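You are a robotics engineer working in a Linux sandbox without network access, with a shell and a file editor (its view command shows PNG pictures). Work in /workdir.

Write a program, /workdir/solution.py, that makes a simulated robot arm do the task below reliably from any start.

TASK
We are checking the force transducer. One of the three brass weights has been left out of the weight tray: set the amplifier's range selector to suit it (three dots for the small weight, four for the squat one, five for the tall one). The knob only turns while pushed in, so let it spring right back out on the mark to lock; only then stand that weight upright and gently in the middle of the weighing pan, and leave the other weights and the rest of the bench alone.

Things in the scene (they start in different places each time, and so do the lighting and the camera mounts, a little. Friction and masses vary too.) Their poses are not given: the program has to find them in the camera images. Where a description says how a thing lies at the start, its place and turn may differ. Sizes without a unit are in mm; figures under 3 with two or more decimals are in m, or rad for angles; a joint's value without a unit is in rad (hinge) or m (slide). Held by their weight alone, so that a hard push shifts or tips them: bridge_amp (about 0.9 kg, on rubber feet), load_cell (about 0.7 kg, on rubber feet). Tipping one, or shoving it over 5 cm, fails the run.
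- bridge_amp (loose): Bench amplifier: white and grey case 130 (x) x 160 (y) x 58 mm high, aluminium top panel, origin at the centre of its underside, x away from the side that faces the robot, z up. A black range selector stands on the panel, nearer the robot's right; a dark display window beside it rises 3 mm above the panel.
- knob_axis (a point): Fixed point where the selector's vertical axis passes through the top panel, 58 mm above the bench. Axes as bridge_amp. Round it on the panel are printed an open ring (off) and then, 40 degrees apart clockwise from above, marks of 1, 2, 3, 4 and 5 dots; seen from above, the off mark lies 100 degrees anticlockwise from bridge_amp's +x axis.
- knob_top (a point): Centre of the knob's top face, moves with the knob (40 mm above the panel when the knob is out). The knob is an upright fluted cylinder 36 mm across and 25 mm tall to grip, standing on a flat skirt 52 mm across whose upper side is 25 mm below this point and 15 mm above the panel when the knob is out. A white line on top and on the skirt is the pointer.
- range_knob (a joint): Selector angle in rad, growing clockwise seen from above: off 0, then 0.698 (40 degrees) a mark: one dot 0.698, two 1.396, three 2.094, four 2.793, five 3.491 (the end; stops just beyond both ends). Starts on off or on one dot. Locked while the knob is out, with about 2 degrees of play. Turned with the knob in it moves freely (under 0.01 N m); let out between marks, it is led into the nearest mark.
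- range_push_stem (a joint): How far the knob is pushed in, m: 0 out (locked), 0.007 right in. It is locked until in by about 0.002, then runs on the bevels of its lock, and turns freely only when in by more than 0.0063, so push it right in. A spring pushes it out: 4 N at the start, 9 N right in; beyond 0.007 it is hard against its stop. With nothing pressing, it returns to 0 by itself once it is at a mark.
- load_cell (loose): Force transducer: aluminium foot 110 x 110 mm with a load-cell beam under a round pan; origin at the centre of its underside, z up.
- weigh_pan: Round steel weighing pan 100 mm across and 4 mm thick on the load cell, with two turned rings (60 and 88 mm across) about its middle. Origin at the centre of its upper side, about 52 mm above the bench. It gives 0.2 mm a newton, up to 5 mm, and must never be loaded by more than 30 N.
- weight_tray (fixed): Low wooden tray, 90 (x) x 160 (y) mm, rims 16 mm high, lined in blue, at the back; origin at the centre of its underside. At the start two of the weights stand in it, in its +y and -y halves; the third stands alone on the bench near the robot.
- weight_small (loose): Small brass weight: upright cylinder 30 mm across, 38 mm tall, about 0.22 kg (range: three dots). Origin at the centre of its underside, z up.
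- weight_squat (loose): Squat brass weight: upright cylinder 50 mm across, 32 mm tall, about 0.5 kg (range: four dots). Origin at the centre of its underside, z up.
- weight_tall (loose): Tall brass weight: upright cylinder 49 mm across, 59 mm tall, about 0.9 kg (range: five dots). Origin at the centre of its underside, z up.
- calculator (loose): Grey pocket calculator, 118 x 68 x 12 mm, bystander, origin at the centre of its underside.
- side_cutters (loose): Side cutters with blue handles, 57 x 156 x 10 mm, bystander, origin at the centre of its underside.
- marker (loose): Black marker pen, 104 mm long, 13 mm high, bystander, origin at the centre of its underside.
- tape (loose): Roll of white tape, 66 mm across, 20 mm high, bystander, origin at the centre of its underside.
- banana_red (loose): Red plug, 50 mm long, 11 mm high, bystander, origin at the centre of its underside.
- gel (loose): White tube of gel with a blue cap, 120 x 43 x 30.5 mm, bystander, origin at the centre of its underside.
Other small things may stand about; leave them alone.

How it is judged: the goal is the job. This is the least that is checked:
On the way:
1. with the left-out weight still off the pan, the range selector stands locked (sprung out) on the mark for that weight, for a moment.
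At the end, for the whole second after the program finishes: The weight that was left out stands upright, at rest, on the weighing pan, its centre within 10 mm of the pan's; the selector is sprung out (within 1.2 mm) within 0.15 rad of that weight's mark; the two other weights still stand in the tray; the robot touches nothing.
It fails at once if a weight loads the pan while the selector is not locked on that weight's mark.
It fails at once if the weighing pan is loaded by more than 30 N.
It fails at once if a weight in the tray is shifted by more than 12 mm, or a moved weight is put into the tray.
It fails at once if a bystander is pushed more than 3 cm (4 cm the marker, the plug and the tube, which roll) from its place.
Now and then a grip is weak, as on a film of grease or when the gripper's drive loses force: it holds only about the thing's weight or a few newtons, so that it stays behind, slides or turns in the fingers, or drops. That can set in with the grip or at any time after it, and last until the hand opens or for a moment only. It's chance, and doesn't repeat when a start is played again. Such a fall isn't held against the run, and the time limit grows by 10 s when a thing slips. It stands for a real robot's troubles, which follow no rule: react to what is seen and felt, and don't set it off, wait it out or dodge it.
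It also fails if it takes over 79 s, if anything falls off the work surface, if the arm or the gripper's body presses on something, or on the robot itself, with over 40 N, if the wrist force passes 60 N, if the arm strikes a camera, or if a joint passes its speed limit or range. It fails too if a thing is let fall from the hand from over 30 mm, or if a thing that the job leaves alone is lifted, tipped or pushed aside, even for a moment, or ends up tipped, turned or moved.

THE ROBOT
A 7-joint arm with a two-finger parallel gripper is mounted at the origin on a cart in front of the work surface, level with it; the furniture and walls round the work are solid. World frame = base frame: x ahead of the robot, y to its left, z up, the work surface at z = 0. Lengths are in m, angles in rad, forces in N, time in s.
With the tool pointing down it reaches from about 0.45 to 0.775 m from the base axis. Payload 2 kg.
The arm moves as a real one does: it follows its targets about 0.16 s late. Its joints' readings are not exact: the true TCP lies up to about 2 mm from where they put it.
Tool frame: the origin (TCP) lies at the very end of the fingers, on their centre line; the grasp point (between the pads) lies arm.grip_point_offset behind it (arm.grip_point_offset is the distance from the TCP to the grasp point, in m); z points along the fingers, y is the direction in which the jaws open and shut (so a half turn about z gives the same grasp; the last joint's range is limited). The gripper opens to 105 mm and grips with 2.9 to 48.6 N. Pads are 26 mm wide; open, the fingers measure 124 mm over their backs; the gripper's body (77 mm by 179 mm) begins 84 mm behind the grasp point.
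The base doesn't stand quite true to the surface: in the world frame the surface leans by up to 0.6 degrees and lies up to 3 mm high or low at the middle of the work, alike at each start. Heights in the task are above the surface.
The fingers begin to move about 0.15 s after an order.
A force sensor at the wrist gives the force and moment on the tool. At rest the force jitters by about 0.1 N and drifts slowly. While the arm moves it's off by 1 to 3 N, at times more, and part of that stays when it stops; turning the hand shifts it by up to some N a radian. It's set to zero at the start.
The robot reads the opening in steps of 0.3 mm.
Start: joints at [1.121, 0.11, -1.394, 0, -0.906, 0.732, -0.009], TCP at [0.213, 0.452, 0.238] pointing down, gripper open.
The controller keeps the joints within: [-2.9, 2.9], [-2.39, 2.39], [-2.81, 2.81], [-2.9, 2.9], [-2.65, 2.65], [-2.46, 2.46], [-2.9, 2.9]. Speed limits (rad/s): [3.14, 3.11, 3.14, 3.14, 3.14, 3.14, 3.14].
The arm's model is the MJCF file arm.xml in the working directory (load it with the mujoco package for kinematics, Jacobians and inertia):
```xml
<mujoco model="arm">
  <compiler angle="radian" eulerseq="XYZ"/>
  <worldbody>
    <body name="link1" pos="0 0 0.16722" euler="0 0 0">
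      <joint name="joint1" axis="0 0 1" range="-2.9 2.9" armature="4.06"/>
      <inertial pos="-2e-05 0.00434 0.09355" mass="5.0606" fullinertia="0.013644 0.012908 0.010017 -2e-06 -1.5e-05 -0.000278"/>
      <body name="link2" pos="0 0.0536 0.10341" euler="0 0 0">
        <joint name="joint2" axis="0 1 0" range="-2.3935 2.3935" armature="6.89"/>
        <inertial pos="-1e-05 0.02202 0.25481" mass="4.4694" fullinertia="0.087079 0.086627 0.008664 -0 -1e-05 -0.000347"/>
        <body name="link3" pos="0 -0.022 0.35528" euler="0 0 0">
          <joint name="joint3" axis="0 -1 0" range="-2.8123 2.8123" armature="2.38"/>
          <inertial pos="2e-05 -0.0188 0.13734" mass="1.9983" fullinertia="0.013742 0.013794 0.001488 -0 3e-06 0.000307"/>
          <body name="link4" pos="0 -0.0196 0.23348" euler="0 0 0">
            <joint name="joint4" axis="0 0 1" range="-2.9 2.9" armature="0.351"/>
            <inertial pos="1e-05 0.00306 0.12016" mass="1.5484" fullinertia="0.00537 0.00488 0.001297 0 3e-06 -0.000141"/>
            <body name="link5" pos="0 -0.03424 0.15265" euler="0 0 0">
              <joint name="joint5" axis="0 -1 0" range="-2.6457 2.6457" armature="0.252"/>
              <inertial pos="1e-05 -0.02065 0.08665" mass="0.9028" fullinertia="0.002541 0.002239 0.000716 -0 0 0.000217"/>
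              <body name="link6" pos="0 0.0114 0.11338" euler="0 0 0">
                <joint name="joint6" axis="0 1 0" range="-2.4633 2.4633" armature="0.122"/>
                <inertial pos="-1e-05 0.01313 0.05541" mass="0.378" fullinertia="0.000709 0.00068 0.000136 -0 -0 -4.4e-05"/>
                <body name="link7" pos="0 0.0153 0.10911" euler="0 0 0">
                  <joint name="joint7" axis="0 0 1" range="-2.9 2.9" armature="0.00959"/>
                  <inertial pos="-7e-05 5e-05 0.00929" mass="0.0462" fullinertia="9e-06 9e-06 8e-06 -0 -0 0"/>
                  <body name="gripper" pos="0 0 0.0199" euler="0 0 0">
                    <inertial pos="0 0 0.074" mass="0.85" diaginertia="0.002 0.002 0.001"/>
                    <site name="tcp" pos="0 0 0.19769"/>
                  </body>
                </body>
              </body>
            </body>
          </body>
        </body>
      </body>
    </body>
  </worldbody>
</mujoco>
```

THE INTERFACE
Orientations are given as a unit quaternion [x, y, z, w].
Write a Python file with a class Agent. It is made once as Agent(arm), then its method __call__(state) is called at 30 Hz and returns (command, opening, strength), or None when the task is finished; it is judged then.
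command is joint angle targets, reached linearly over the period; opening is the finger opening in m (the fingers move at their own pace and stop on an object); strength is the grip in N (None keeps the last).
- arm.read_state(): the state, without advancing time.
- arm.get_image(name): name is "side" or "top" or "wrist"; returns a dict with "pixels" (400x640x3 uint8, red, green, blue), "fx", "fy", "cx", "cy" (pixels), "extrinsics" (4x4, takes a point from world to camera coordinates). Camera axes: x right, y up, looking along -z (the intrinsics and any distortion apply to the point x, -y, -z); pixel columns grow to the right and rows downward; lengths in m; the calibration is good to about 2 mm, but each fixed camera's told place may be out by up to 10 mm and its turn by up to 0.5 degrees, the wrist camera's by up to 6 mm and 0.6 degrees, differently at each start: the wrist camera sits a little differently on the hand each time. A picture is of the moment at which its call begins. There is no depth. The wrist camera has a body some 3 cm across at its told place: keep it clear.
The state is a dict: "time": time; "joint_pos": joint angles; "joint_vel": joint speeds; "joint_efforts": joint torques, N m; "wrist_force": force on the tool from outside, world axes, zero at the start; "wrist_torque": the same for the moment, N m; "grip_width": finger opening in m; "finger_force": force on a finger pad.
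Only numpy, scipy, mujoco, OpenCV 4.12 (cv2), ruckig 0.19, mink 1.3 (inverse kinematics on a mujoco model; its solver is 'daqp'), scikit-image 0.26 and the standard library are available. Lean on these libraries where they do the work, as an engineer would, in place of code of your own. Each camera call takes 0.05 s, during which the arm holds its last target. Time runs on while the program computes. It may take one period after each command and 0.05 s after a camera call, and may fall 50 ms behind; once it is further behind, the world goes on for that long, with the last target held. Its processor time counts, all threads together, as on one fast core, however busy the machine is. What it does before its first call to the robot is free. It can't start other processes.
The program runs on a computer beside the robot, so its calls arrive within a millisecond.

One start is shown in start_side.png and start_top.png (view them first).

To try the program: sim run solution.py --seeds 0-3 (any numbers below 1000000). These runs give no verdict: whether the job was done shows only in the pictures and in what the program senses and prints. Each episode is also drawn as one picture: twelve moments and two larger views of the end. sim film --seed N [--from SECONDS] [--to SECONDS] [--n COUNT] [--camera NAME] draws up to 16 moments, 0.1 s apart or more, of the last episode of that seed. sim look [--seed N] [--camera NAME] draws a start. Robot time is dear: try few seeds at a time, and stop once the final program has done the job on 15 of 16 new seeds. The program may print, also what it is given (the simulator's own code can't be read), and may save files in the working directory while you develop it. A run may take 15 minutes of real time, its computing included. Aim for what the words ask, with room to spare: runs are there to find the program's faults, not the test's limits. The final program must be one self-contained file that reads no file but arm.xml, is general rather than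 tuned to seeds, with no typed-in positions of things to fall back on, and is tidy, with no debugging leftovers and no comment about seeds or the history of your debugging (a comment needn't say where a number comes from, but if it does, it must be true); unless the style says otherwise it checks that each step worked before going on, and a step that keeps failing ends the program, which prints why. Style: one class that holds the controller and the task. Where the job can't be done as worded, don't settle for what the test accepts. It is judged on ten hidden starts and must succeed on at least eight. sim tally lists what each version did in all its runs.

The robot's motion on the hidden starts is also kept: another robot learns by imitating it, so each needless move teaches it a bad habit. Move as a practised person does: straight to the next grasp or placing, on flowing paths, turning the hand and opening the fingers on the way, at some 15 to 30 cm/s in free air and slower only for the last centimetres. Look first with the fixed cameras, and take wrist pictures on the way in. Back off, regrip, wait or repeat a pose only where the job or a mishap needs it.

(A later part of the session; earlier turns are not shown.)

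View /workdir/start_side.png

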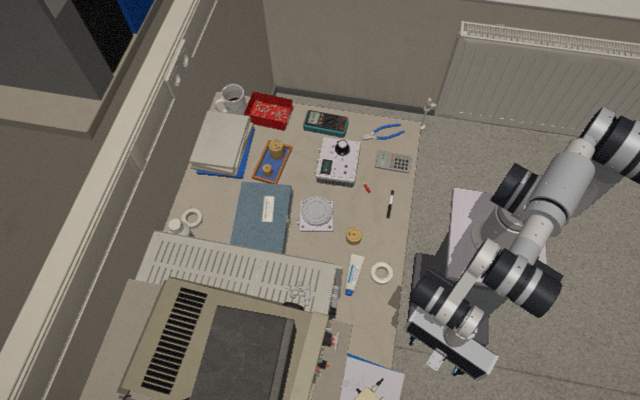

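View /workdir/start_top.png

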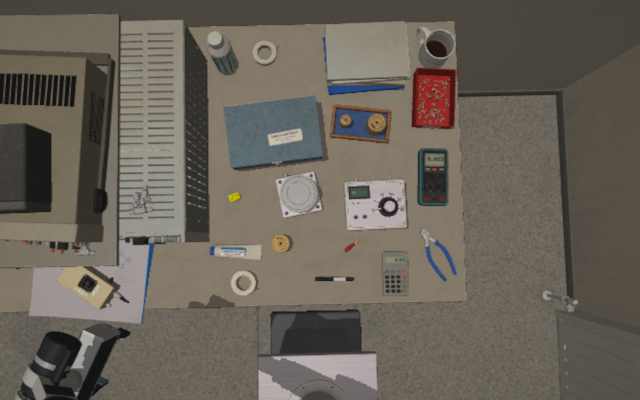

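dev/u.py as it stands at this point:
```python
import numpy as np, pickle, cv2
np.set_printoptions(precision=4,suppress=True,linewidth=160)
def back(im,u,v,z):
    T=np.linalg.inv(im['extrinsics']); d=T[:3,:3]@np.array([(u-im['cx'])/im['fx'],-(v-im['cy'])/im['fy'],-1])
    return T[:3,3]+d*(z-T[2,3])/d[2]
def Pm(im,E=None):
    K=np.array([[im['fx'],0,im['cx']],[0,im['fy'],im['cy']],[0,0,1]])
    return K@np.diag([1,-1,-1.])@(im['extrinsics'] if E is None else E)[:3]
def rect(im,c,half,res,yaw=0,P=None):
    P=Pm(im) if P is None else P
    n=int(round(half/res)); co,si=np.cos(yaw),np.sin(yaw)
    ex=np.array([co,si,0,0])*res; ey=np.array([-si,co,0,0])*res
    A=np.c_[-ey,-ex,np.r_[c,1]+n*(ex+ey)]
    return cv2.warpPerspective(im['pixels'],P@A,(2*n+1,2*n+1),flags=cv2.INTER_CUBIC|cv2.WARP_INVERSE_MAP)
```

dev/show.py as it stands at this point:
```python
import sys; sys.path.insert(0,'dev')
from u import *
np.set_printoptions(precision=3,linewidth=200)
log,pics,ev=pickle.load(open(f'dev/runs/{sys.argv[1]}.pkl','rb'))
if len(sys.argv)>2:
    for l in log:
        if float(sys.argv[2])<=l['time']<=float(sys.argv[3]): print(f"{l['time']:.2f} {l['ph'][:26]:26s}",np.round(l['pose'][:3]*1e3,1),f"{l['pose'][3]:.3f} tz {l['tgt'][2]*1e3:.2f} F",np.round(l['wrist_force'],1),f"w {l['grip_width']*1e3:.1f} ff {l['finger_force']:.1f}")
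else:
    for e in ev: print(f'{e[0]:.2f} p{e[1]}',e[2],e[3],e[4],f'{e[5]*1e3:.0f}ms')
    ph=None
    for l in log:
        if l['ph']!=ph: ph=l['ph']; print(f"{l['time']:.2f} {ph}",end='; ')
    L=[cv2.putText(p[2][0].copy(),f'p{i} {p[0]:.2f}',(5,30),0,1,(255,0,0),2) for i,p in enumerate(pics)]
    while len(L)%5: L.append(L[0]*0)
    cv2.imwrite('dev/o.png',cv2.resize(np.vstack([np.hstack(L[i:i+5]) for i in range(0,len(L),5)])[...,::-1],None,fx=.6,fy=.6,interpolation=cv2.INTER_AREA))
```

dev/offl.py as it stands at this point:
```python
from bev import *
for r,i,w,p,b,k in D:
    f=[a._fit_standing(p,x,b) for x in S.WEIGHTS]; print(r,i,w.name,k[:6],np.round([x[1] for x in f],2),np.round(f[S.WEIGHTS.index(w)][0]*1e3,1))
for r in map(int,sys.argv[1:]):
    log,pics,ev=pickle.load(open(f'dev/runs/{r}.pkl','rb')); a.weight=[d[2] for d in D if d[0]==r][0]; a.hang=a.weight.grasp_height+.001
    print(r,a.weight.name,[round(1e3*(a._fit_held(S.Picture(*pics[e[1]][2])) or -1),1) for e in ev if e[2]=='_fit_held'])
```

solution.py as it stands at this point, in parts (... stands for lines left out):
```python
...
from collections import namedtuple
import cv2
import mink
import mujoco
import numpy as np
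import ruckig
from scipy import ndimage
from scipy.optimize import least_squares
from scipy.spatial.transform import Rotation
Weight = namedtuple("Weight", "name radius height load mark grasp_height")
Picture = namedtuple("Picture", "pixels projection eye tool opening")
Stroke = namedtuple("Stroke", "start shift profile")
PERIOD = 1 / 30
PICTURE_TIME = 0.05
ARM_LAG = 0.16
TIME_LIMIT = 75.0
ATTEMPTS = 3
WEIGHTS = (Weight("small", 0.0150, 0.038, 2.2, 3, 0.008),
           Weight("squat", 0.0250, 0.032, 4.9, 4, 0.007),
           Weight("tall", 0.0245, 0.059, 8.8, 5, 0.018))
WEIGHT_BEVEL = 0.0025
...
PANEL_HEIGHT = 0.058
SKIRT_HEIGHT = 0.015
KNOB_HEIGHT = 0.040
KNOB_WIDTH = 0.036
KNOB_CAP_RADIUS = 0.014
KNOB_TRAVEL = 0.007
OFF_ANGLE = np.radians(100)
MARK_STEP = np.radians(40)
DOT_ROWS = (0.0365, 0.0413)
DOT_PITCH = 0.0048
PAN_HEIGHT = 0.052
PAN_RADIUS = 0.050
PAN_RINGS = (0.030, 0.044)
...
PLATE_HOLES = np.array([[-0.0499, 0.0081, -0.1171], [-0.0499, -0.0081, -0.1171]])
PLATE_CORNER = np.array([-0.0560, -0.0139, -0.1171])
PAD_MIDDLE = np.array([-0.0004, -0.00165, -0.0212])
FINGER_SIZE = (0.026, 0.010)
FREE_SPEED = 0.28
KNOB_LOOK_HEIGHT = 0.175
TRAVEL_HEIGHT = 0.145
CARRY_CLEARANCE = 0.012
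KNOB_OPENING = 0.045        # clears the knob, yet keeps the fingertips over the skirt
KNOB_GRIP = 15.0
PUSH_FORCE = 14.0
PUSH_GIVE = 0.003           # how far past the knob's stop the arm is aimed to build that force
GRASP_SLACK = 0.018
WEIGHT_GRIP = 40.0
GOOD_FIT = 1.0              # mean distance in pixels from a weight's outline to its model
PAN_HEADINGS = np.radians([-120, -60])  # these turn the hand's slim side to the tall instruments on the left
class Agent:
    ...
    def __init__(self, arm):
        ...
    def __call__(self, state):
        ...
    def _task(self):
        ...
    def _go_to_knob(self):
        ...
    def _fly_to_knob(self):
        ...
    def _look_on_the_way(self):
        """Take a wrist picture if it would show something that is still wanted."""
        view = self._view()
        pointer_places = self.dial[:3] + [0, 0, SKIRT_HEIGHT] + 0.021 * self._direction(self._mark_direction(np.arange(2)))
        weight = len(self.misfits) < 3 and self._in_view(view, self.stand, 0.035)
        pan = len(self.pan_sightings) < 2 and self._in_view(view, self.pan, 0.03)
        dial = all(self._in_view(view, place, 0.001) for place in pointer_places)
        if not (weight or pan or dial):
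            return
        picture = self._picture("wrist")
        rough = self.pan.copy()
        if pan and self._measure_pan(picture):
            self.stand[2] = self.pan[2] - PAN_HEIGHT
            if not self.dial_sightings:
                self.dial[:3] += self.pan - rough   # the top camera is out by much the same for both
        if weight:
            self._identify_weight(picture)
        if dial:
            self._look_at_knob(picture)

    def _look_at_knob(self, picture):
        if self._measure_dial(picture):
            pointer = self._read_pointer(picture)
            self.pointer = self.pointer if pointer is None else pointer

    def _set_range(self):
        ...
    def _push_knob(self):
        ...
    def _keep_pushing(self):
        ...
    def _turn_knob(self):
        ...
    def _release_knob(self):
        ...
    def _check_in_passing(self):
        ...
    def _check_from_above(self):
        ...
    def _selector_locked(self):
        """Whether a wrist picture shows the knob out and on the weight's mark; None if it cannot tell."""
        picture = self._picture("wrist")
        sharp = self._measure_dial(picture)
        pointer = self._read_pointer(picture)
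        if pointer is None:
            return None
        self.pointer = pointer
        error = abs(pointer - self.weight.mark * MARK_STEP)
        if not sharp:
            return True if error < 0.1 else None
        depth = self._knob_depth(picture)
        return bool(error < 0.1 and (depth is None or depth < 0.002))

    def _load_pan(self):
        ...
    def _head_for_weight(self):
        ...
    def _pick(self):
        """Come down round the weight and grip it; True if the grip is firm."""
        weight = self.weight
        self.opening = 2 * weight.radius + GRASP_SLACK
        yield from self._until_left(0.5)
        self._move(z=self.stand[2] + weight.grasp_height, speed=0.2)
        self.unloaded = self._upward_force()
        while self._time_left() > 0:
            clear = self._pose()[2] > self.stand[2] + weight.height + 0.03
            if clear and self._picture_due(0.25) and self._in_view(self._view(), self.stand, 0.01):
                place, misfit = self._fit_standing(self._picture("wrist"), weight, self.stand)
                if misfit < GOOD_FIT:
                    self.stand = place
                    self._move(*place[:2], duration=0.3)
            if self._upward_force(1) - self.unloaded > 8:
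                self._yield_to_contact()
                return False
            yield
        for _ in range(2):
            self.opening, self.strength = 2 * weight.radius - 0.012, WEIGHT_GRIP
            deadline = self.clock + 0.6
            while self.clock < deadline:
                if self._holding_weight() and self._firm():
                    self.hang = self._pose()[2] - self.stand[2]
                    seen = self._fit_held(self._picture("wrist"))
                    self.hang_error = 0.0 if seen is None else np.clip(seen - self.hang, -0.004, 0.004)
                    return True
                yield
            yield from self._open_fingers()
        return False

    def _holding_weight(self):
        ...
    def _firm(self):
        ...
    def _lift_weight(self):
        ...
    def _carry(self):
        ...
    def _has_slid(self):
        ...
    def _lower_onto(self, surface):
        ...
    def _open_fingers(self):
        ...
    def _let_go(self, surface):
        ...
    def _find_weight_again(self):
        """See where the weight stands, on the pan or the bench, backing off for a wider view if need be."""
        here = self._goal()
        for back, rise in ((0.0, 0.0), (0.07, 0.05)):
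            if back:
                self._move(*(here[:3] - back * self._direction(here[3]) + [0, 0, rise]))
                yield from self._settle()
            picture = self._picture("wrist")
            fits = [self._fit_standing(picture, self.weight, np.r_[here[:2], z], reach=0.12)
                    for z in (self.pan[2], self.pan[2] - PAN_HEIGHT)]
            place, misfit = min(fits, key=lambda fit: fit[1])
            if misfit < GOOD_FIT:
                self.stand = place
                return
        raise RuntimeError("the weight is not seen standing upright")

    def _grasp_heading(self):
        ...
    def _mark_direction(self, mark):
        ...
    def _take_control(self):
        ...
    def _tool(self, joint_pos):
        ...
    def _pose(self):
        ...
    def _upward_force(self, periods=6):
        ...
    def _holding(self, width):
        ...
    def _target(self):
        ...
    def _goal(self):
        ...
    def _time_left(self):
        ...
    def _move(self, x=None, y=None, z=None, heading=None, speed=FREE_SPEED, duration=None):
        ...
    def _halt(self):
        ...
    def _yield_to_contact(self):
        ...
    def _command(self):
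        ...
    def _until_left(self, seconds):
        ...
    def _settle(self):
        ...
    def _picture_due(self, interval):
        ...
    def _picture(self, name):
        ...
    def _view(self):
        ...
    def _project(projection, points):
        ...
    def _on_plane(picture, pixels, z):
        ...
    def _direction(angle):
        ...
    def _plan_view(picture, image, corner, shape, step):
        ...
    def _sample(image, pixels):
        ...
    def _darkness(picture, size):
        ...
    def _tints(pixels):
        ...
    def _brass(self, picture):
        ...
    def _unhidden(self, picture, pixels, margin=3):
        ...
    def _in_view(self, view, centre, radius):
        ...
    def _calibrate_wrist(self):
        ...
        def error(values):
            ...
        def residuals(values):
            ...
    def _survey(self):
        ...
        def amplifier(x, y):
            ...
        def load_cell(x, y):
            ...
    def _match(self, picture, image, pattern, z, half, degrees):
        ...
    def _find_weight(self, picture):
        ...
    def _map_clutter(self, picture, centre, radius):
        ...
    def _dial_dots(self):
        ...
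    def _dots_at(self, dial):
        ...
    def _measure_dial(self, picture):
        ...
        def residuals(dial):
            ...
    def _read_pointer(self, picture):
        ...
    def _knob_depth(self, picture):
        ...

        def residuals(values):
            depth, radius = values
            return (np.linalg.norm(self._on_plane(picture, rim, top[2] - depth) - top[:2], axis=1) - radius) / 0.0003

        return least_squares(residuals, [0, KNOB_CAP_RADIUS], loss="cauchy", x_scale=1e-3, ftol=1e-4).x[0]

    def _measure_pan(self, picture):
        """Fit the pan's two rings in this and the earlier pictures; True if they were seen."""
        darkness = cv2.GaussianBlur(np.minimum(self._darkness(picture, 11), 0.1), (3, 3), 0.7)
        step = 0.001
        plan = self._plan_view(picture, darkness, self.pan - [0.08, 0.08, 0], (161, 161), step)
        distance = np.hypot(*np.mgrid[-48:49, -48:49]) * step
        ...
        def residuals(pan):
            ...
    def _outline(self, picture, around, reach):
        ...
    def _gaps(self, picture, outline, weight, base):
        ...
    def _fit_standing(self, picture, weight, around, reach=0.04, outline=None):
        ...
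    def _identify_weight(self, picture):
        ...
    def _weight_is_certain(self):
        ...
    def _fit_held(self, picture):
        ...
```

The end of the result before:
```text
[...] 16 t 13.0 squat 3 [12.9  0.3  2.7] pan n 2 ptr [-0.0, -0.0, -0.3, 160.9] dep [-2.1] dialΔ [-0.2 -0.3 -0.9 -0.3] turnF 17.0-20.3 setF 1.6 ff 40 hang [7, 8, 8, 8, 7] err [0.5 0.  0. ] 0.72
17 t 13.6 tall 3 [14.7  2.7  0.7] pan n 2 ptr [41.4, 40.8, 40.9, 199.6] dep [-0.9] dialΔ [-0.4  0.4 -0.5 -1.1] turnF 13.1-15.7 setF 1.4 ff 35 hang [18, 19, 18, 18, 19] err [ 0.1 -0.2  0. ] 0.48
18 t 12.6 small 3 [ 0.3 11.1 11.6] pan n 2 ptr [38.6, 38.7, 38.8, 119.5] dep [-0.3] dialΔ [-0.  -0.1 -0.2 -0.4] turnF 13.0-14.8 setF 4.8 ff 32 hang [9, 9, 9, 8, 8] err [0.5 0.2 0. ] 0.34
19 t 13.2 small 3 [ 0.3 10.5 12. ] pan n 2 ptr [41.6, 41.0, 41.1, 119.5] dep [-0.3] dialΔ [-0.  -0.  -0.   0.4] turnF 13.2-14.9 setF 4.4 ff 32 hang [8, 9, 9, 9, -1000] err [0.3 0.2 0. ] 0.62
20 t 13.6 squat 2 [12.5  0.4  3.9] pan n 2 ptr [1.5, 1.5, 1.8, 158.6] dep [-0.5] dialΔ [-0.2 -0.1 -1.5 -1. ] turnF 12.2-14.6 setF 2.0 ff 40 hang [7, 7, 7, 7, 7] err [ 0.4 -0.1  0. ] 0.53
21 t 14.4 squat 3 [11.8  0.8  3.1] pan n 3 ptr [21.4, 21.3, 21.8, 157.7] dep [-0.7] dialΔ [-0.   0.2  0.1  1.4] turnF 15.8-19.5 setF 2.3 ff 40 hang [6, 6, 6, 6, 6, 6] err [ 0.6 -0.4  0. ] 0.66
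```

```bash
cd /workdir; cat > dev/fin.py <<'E'
import sys; sys.path.insert(0,'.'); sys.path.insert(0,'dev')
from u import *
import solution as S
L=[];K=[]
for r in sys.argv[1:]:
    log,pics,ev=pickle.load(open(f'dev/runs/{r}.pkl','rb')); g=lambda n:[e for e in ev if e[2]==n]
    p=S.Picture(*pics[-1][2]); pan=g('_measure_pan')[-1][4]/1e3; a=S.Agent(None); a.pan=pan.copy(); ok=a._measure_pan(p)
    fs=min(g('_fit_standing')[-2:],key=lambda e:e[3][1])[3]
    print(r,ok,'pan still - passing',np.round((a.pan-pan)*1e3,1),'weight-pan',np.round((fs[0]-a.pan)[:2]*1e3,1))
    L.append(cv2.putText(p.pixels[60:300,160:400].copy(),r,(5,25),0,.8,(255,0,0),2))
    e=g('_read_pointer')[-1]; p=S.Picture(*pics[e[1]][2]); d=g('_measure_dial')[-1][4][0]/1e3
    K.append(np.flip(a._plan_view(p,p.pixels,d[:3]-[.06,.06,0],(240,240),.0005),(0,1)))
while len(L)%8: L.append(L[0]*0);K.append(L[0]*0)
cv2.imwrite('dev/w.png',np.vstack([np.vstack([np.hstack(L[i:i+8]),np.hstack(K[i:i+8])]) for i in range(0,len(L),8)])[...,::-1])
E
python dev/fin.py $(seq 14 21); python dev/show.py 16 4.1 5.3; python dev/show.py 16 6.5 7.3;  python dev/show.py 21
```

View /workdir/dev/w.png

View /workdir/dev/o.png

```text
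14 True pan still - passing [-0.8  0.4 -0.6] weight-pan [ 0.9 -0.5]
15 True pan still - passing [-1.   0.6 -0.5] weight-pan [ 1.2 -0.7]
16 True pan still - passing [-1.6  1.  -1.3] weight-pan [ 2.1 -1. ]
17 True pan still - passing [-1.9  4.5 -1.2] weight-pan [ 2.1 -4.7]
18 True pan still - passing [-0.5  0.9  0. ] weight-pan [ 1.1 -0.7]
19 True pan still - passing [-0.4  0.5 -0.2] weight-pan [ 0.7 -0.4]
20 True pan still - passing [-1.6  2.  -0.7] weight-pan [ 2.  -2.1]
21 True pan still - passing [-2.6  3.8  0.6] weight-pan [ 3.2 -4.2]
4.12 _set_range/_push_knob      [ 525.6 -201.4   77.3] 1.291 tz 73.03 F [ 0.1 -0.5 -0.1] w 45.0 ff 0.0
4.15 _set_range/_push_knob      [ 525.8 -201.5   76.7] 1.291 tz 72.37 F [ 0.2 -0.4 -0.2] w 45.0 ff 0.0
4.18 _set_range/_push_knob      [ 526.  -201.6   76. ] 1.291 tz 71.70 F [ 0.1 -0.3 -0.1] w 45.0 ff 0.0
4.22 _set_range/_push_knob      [ 526.  -201.6   75.4] 1.291 tz 71.03 F [-0.7 -0.1  3.3] w 45.0 ff 1.8
4.25 _set_range/_push_knob      [ 526.  -201.6   74.9] 1.291 tz 70.37 F [-0.6 -0.1  4. ] w 45.0 ff 2.0
4.28 _set_range/_push_knob      [ 526.  -201.6   74.4] 1.291 tz 69.70 F [-0.9 -0.4  4.5] w 45.0 ff 2.2
4.32 _set_range/_push_knob      [ 526.  -201.6   73.8] 1.291 tz 69.03 F [-0.9  0.   5. ] w 45.0 ff 2.4
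4.35 _set_range/_push_knob      [ 526.  -201.6   73.1] 1.291 tz 68.36 F [-1.  -0.2  5.3] w 45.0 ff 2.6
4.38 _set_range/_push_knob      [ 525.8 -201.5   72.4] 1.291 tz 67.70 F [-2.5 -0.1  6. ] w 44.3 ff 2.9
4.42 _set_range/_push_knob      [ 525.3 -201.3   71.6] 1.291 tz 67.03 F [-1.5 -0.6  6.7] w 41.2 ff 3.2
4.45 _set_range/_push_knob      [ 525.2 -201.3   70.9] 1.291 tz 66.41 F [-2.4 -0.1  7.1] w 36.7 ff 3.5
4.48 _set_range/_push_knob      [ 525.3 -201.3   70.3] 1.291 tz 66.01 F [-2.3  0.1  7.6] w 35.6 ff 15.0
4.52 _set_range/_push_knob      [ 525.3 -201.3   69.7] 1.291 tz 65.89 F [-2.2  0.3  7.8] w 35.6 ff 15.1
4.55 _set_range/_push_knob      [ 525.3 -201.3   69.1] 1.291 tz 65.88 F [-2.3  0.2  8.3] w 35.6 ff 15.2
4.58 _set_range/_push_knob      [ 525.3 -201.3   68.6] 1.291 tz 65.81 F [-2.4  0.2  8.7] w 35.6 ff 15.3
4.62 _set_range/_turn_knob      [ 525.3 -201.3   68.4] 1.291 tz 65.89 F [-4.  1. 17.] w 35.6 ff 17.8
4.65 _set_range/_turn_knob      [ 525.3 -201.4   68.4] 1.291 tz 65.93 F [-4.1  0.9 17.6] w 35.6 ff 18.0
4.68 _set_range/_turn_knob      [ 525.3 -201.3   68.4] 1.291 tz 65.98 F [-4.1  1.1 17.9] w 35.6 ff 18.1
4.72 _set_range/_turn_knob      [ 525.3 -201.4   68.4] 1.291 tz 66.04 F [-4.2  0.9 18. ] w 35.6 ff 18.2
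4.75 _set_range/_turn_knob      [ 525.3 -201.3   68.4] 1.291 tz 66.09 F [-4.1  1.  17.8] w 35.6 ff 18.1
4.78 _set_range/_turn_knob      [ 525.3 -201.3   68.4] 1.289 tz 66.14 F [-4.2  1.  17.9] w 35.6 ff 18.1
4.82 _set_range/_turn_knob      [ 525.3 -201.3   68.4] 1.285 tz 66.19 F [-4.1  0.9 18. ] w 35.6 ff 18.1
4.85 _set_range/_turn_knob      [ 525.3 -201.3   68.4] 1.278 tz 66.24 F [-4.2  1.2 17.9] w 35.6 ff 18.1
4.88 _set_range/_turn_knob      [ 525.3 -201.3   68.4] 1.268 tz 66.29 F [-4.1  1.1 17.9] w 35.6 ff 18.1
4.92 _set_range/_turn_knob      [ 525.3 -201.3   68.4] 1.254 tz 66.34 F [-4.2  1.  17.9] w 35.6 ff 18.1
4.95 _set_range/_turn_knob      [ 525.3 -201.3   68.4] 1.234 tz 66.39 F [-4.4  1.1 17.8] w 35.6 ff 18.2
4.98 _set_range/_turn_knob      [ 525.3 -201.3   68.4] 1.209 tz 66.44 F [-4.7  1.  18.1] w 35.6 ff 18.2
5.02 _set_range/_turn_knob      [ 525.3 -201.3   68.4] 1.178 tz 66.49 F [-4.6  1.2 18. ] w 35.6 ff 18.2
5.05 _set_range/_turn_knob      [ 525.3 -201.3   68.4] 1.141 tz 66.55 F [-4.5  1.2 18.2] w 35.6 ff 18.2
5.08 _set_range/_turn_knob      [ 525.3 -201.3   68.4] 1.098 tz 66.60 F [-4.5  1.3 18.1] w 35.6 ff 18.2
5.12 _set_range/_turn_knob      [ 525.3 -201.3   68.4] 1.050 tz 66.65 F [-4.6  2.  18. ] w 35.6 ff 18.2
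5.15 _set_range/_turn_knob      [ 525.3 -201.3   68.4] 0.997 tz 66.71 F [-3.8  2.6 18.7] w 35.6 ff 18.3
5.18 _set_range/_turn_knob      [ 525.3 -201.3   68.4] 0.941 tz 66.78 F [-4.3  3.4 19. ] w 35.6 ff 18.3
5.22 _set_range/_turn_knob      [ 525.3 -201.3   68.4] 0.882 tz 66.83 F [-4.7  3.3 18.3] w 35.6 ff 18.3
5.25 _set_range/_turn_knob      [ 525.3 -201.3   68.4] 0.820 tz 66.89 F [-5.1  4.1 18.3] w 35.6 ff 18.3
5.28 _set_range/_turn_knob      [ 525.2 -201.3   68.4] 0.757 tz 66.95 F [-4.8  4.5 18.5] w 35.6 ff 18.4
6.52 _set_range/_turn_knob      [ 525.3 -201.1   68.4] -1.459 tz 69.36 F [ 4.1 10.3 18. ] w 35.6 ff 18.3
6.55 _set_range/_turn_knob      [ 525.3 -201.1   68.4] -1.473 tz 69.41 F [ 4.4 10.2 18.2] w 35.6 ff 18.3
6.58 _set_range/_turn_knob      [ 525.3 -201.1   68.4] -1.483 tz 69.47 F [ 4.1 10.3 18.2] w 35.6 ff 18.3
6.62 _set_range/_release_knob   [ 525.3 -201.    68.4] -1.490 tz 69.50 F [ 3.9 10.5 18.1] w 35.6 ff 18.3
6.65 _set_range/_release_knob   [ 525.3 -201.1   68.4] -1.495 tz 69.71 F [ 4.  10.2 18. ] w 35.6 ff 18.3
6.68 _set_range/_release_knob   [ 525.3 -201.1   68.4] -1.499 tz 70.30 F [ 3.7 10.  18. ] w 35.6 ff 18.3
6.72 _set_range/_release_knob   [ 525.3 -201.1   68.4] -1.501 tz 71.45 F [ 3.7 10.  18. ] w 35.6 ff 18.3
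6.75 _set_range/_release_knob   [ 525.3 -201.1   68.4] -1.503 tz 73.33 F [ 3.9 10.2 18.2] w 35.6 ff 18.3
6.78 _set_range/_release_knob   [ 525.4 -201.1   68.4] -1.504 tz 76.09 F [ 5.3  8.1 16.5] w 36.3 ff 8.5
6.82 _set_range/_release_knob   [ 525.6 -201.4   68.4] -1.505 tz 79.75 F [ 7.7  1.6 14. ] w 39.4 ff 7.0
6.85 _set_range/_release_knob   [ 525.7 -201.4   68.4] -1.506 tz 84.27 F [ 8.3  1.  12. ] w 42.2 ff 6.1
6.88 _set_range/_release_knob   [ 525.8 -201.5   68.5] -1.506 tz 89.51 F [7.8 1.3 7.3] w 43.6 ff 4.1
6.92 _set_range/_release_knob   [ 526.1 -201.5   69.2] -1.506 tz 95.31 F [8.  2.2 6.4] w 44.3 ff 3.7
6.95 _set_range/_release_knob   [ 526.3 -201.6   70.8] -1.507 tz 101.45 F [8.2 2.  4.7] w 44.6 ff 2.9
6.98 _set_range/_release_knob   [ 526.4 -201.7   73.5] -1.507 tz 107.76 F [9.2 0.9 2.7] w 44.6 ff 1.9
7.02 _set_range/_release_knob   [ 526.1 -201.6   76.9] -1.507 tz 114.06 F [ 7.4 -0.9 -0.7] w 45.0 ff 0.0
7.05 _set_range/_release_knob   [ 524.4 -201.    81.1] -1.507 tz 120.16 F [ 6.5 -0.4 -0.7] w 45.0 ff 0.0
7.08 _set_range/_check_in_passi [ 523.3 -200.5   86.2] -1.507 tz 125.86 F [ 5.7  0.4 -1.2] w 45.0 ff 0.0
7.12 _set_range/_check_in_passi [ 523.2 -200.5   92.4] -1.507 tz 131.01 F [ 5.5  0.6 -0.9] w 45.0 ff 0.0
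7.15 _set_range/_check_in_passi [ 523.8 -200.7   99.2] -1.507 tz 135.39 F [ 5.9  1.6 -0.4] w 45.0 ff 0.0
7.18 _set_range/_check_in_passi [ 524.6 -201.   106.3] -1.508 tz 138.89 F [6.3 0.8 0.3] w 45.0 ff 0.0
7.22 _set_range/_check_in_passi [ 525.4 -201.3  113.3] -1.508 tz 141.51 F [6.5 1.1 0.5] w 45.0 ff 0.0
7.25 _set_range/_check_in_passi [ 525.9 -201.5  119.8] -1.508 tz 143.26 F [5.4 0.7 1. ] w 45.0 ff 0.0
7.28 _load_pan/_pick/_until_lef [ 526.3 -201.4  125.7] -1.508 tz 144.93 F [6.2 0.5 0.5] w 45.0 ff 0.0
0.00 p0 _survey None (array([ 0.563, -0.169,  0.059, -0.314]), array([0.589, 0.063, 0.052]), array([0.444, 0.112, 0.   ])) 95ms
0.00 p1 _calibrate_wrist None [ 4.662 -2.241 -2.778] 37ms
1.63 p2 _measure_pan False [589.  63.  52.] 12ms
1.63 p2 _identify_weight None (array([447.332, 101.42 ,   0.   ]), array([[7.683, 0.71 , 2.776]]), 'squat') 32ms
1.88 p3 _measure_pan True [593.041  55.319  52.475] 20ms
1.88 p3 _identify_weight None (array([446.734, 103.4  ,   0.475]), array([[11.344,  0.536,  3.074]]), 'squat') 20ms
2.13 p4 _measure_pan True [593.235  55.582  53.134] 16ms
2.13 p4 _identify_weight None (array([446.986, 104.588,   1.134]), array([[11.845,  0.824,  3.08 ]]), 'squat') 20ms
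2.78 p5 _measure_dial False (array([ 563.235, -169.418,   59.134, -314.159]), []) 4ms
3.03 p6 _measure_dial False (array([ 563.235, -169.418,   59.134, -314.159]), []) 4ms
3.28 p7 _measure_dial True (array([ 561.015, -167.261,   61.314, -328.948]), [14]) 28ms
3.28 p7 _read_pointer 0.37353258975489284  0ms
3.60 p8 _measure_dial True (array([ 560.967, -167.195,   61.352, -329.115]), [14, 14]) 12ms
3.60 p8 _read_pointer 0.37233855454536374  0ms
3.92 p9 _measure_dial True (array([ 560.897, -167.179,   61.138, -328.505]), [14, 14, 9]) 8ms
3.92 p9 _read_pointer 0.37961425261998477  4ms
7.30 p9 _grasp_heading -1.3089969389957472  1ms
7.37 p10 _measure_dial True (array([ 560.967, -167.079,   61.392, -327.556]), [14, 9, 14]) 8ms
7.37 p10 _read_pointer 2.752082164177949  0ms
7.37 p10 _knob_depth -0.000713687678610531  4ms
8.38 p11 _fit_standing (array([0.443, 0.113, 0.001]), np.float64(0.9641161858045932))  24ms
8.63 p12 _fit_standing (array([0.444, 0.113, 0.001]), np.float64(1.1536605014219743))  12ms
8.88 p13 _fit_standing (array([0.445, 0.108, 0.001]), np.float64(0.51539473574864))  12ms
9.13 p14 _fit_standing (array([0.445, 0.108, 0.001]), np.float64(0.6625809253799165))  12ms
9.82 p15 _fit_held 0.0061354212713739765  16ms
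10.23 p16 _fit_held 0.006263668794329119  16ms
10.48 p17 _fit_held 0.006238262476358948  16ms
10.73 p18 _fit_held 0.006257810841040196  12ms
10.98 p19 _fit_held 0.006327328337371338  16ms
11.23 p20 _fit_held 0.006118979071306862  12ms
13.42 p21 _fit_standing (array([0.594, 0.056, 0.053]), np.float64(2.7372051520493605))  12ms
13.42 p21 _fit_standing (array([0.59 , 0.076, 0.001]), np.float64(5.3536686609845665))  12ms
14.43 p22 _fit_standing (array([0.594, 0.055, 0.053]), np.float64(0.6638350652607874))  16ms
14.43 p22 _fit_standing (array([0.602, 0.056, 0.001]), np.float64(5.233910094917226))  16ms
0.00 _go_to_knob/_fly_to_knob; 3.37 _set_range/_push_knob; 5.03 _set_range/_turn_knob; 6.83 _set_range/_release_knob; 7.30 _set_range/_check_in_passing; 7.37 _load_pan/_pick/_until_left; 8.38 _load_pan/_pick; 9.82 _load_pan/_lift_weight; 10.32 _load_pan/_carry; 11.32 _load_pan/_lower_onto; 12.32 _load_pan/_let_go/_open_fingers; 12.55 _load_pan/_let_go/_until_left; 13.42 _load_pan/_find_weight_again/_settle; 14.43 ;
```

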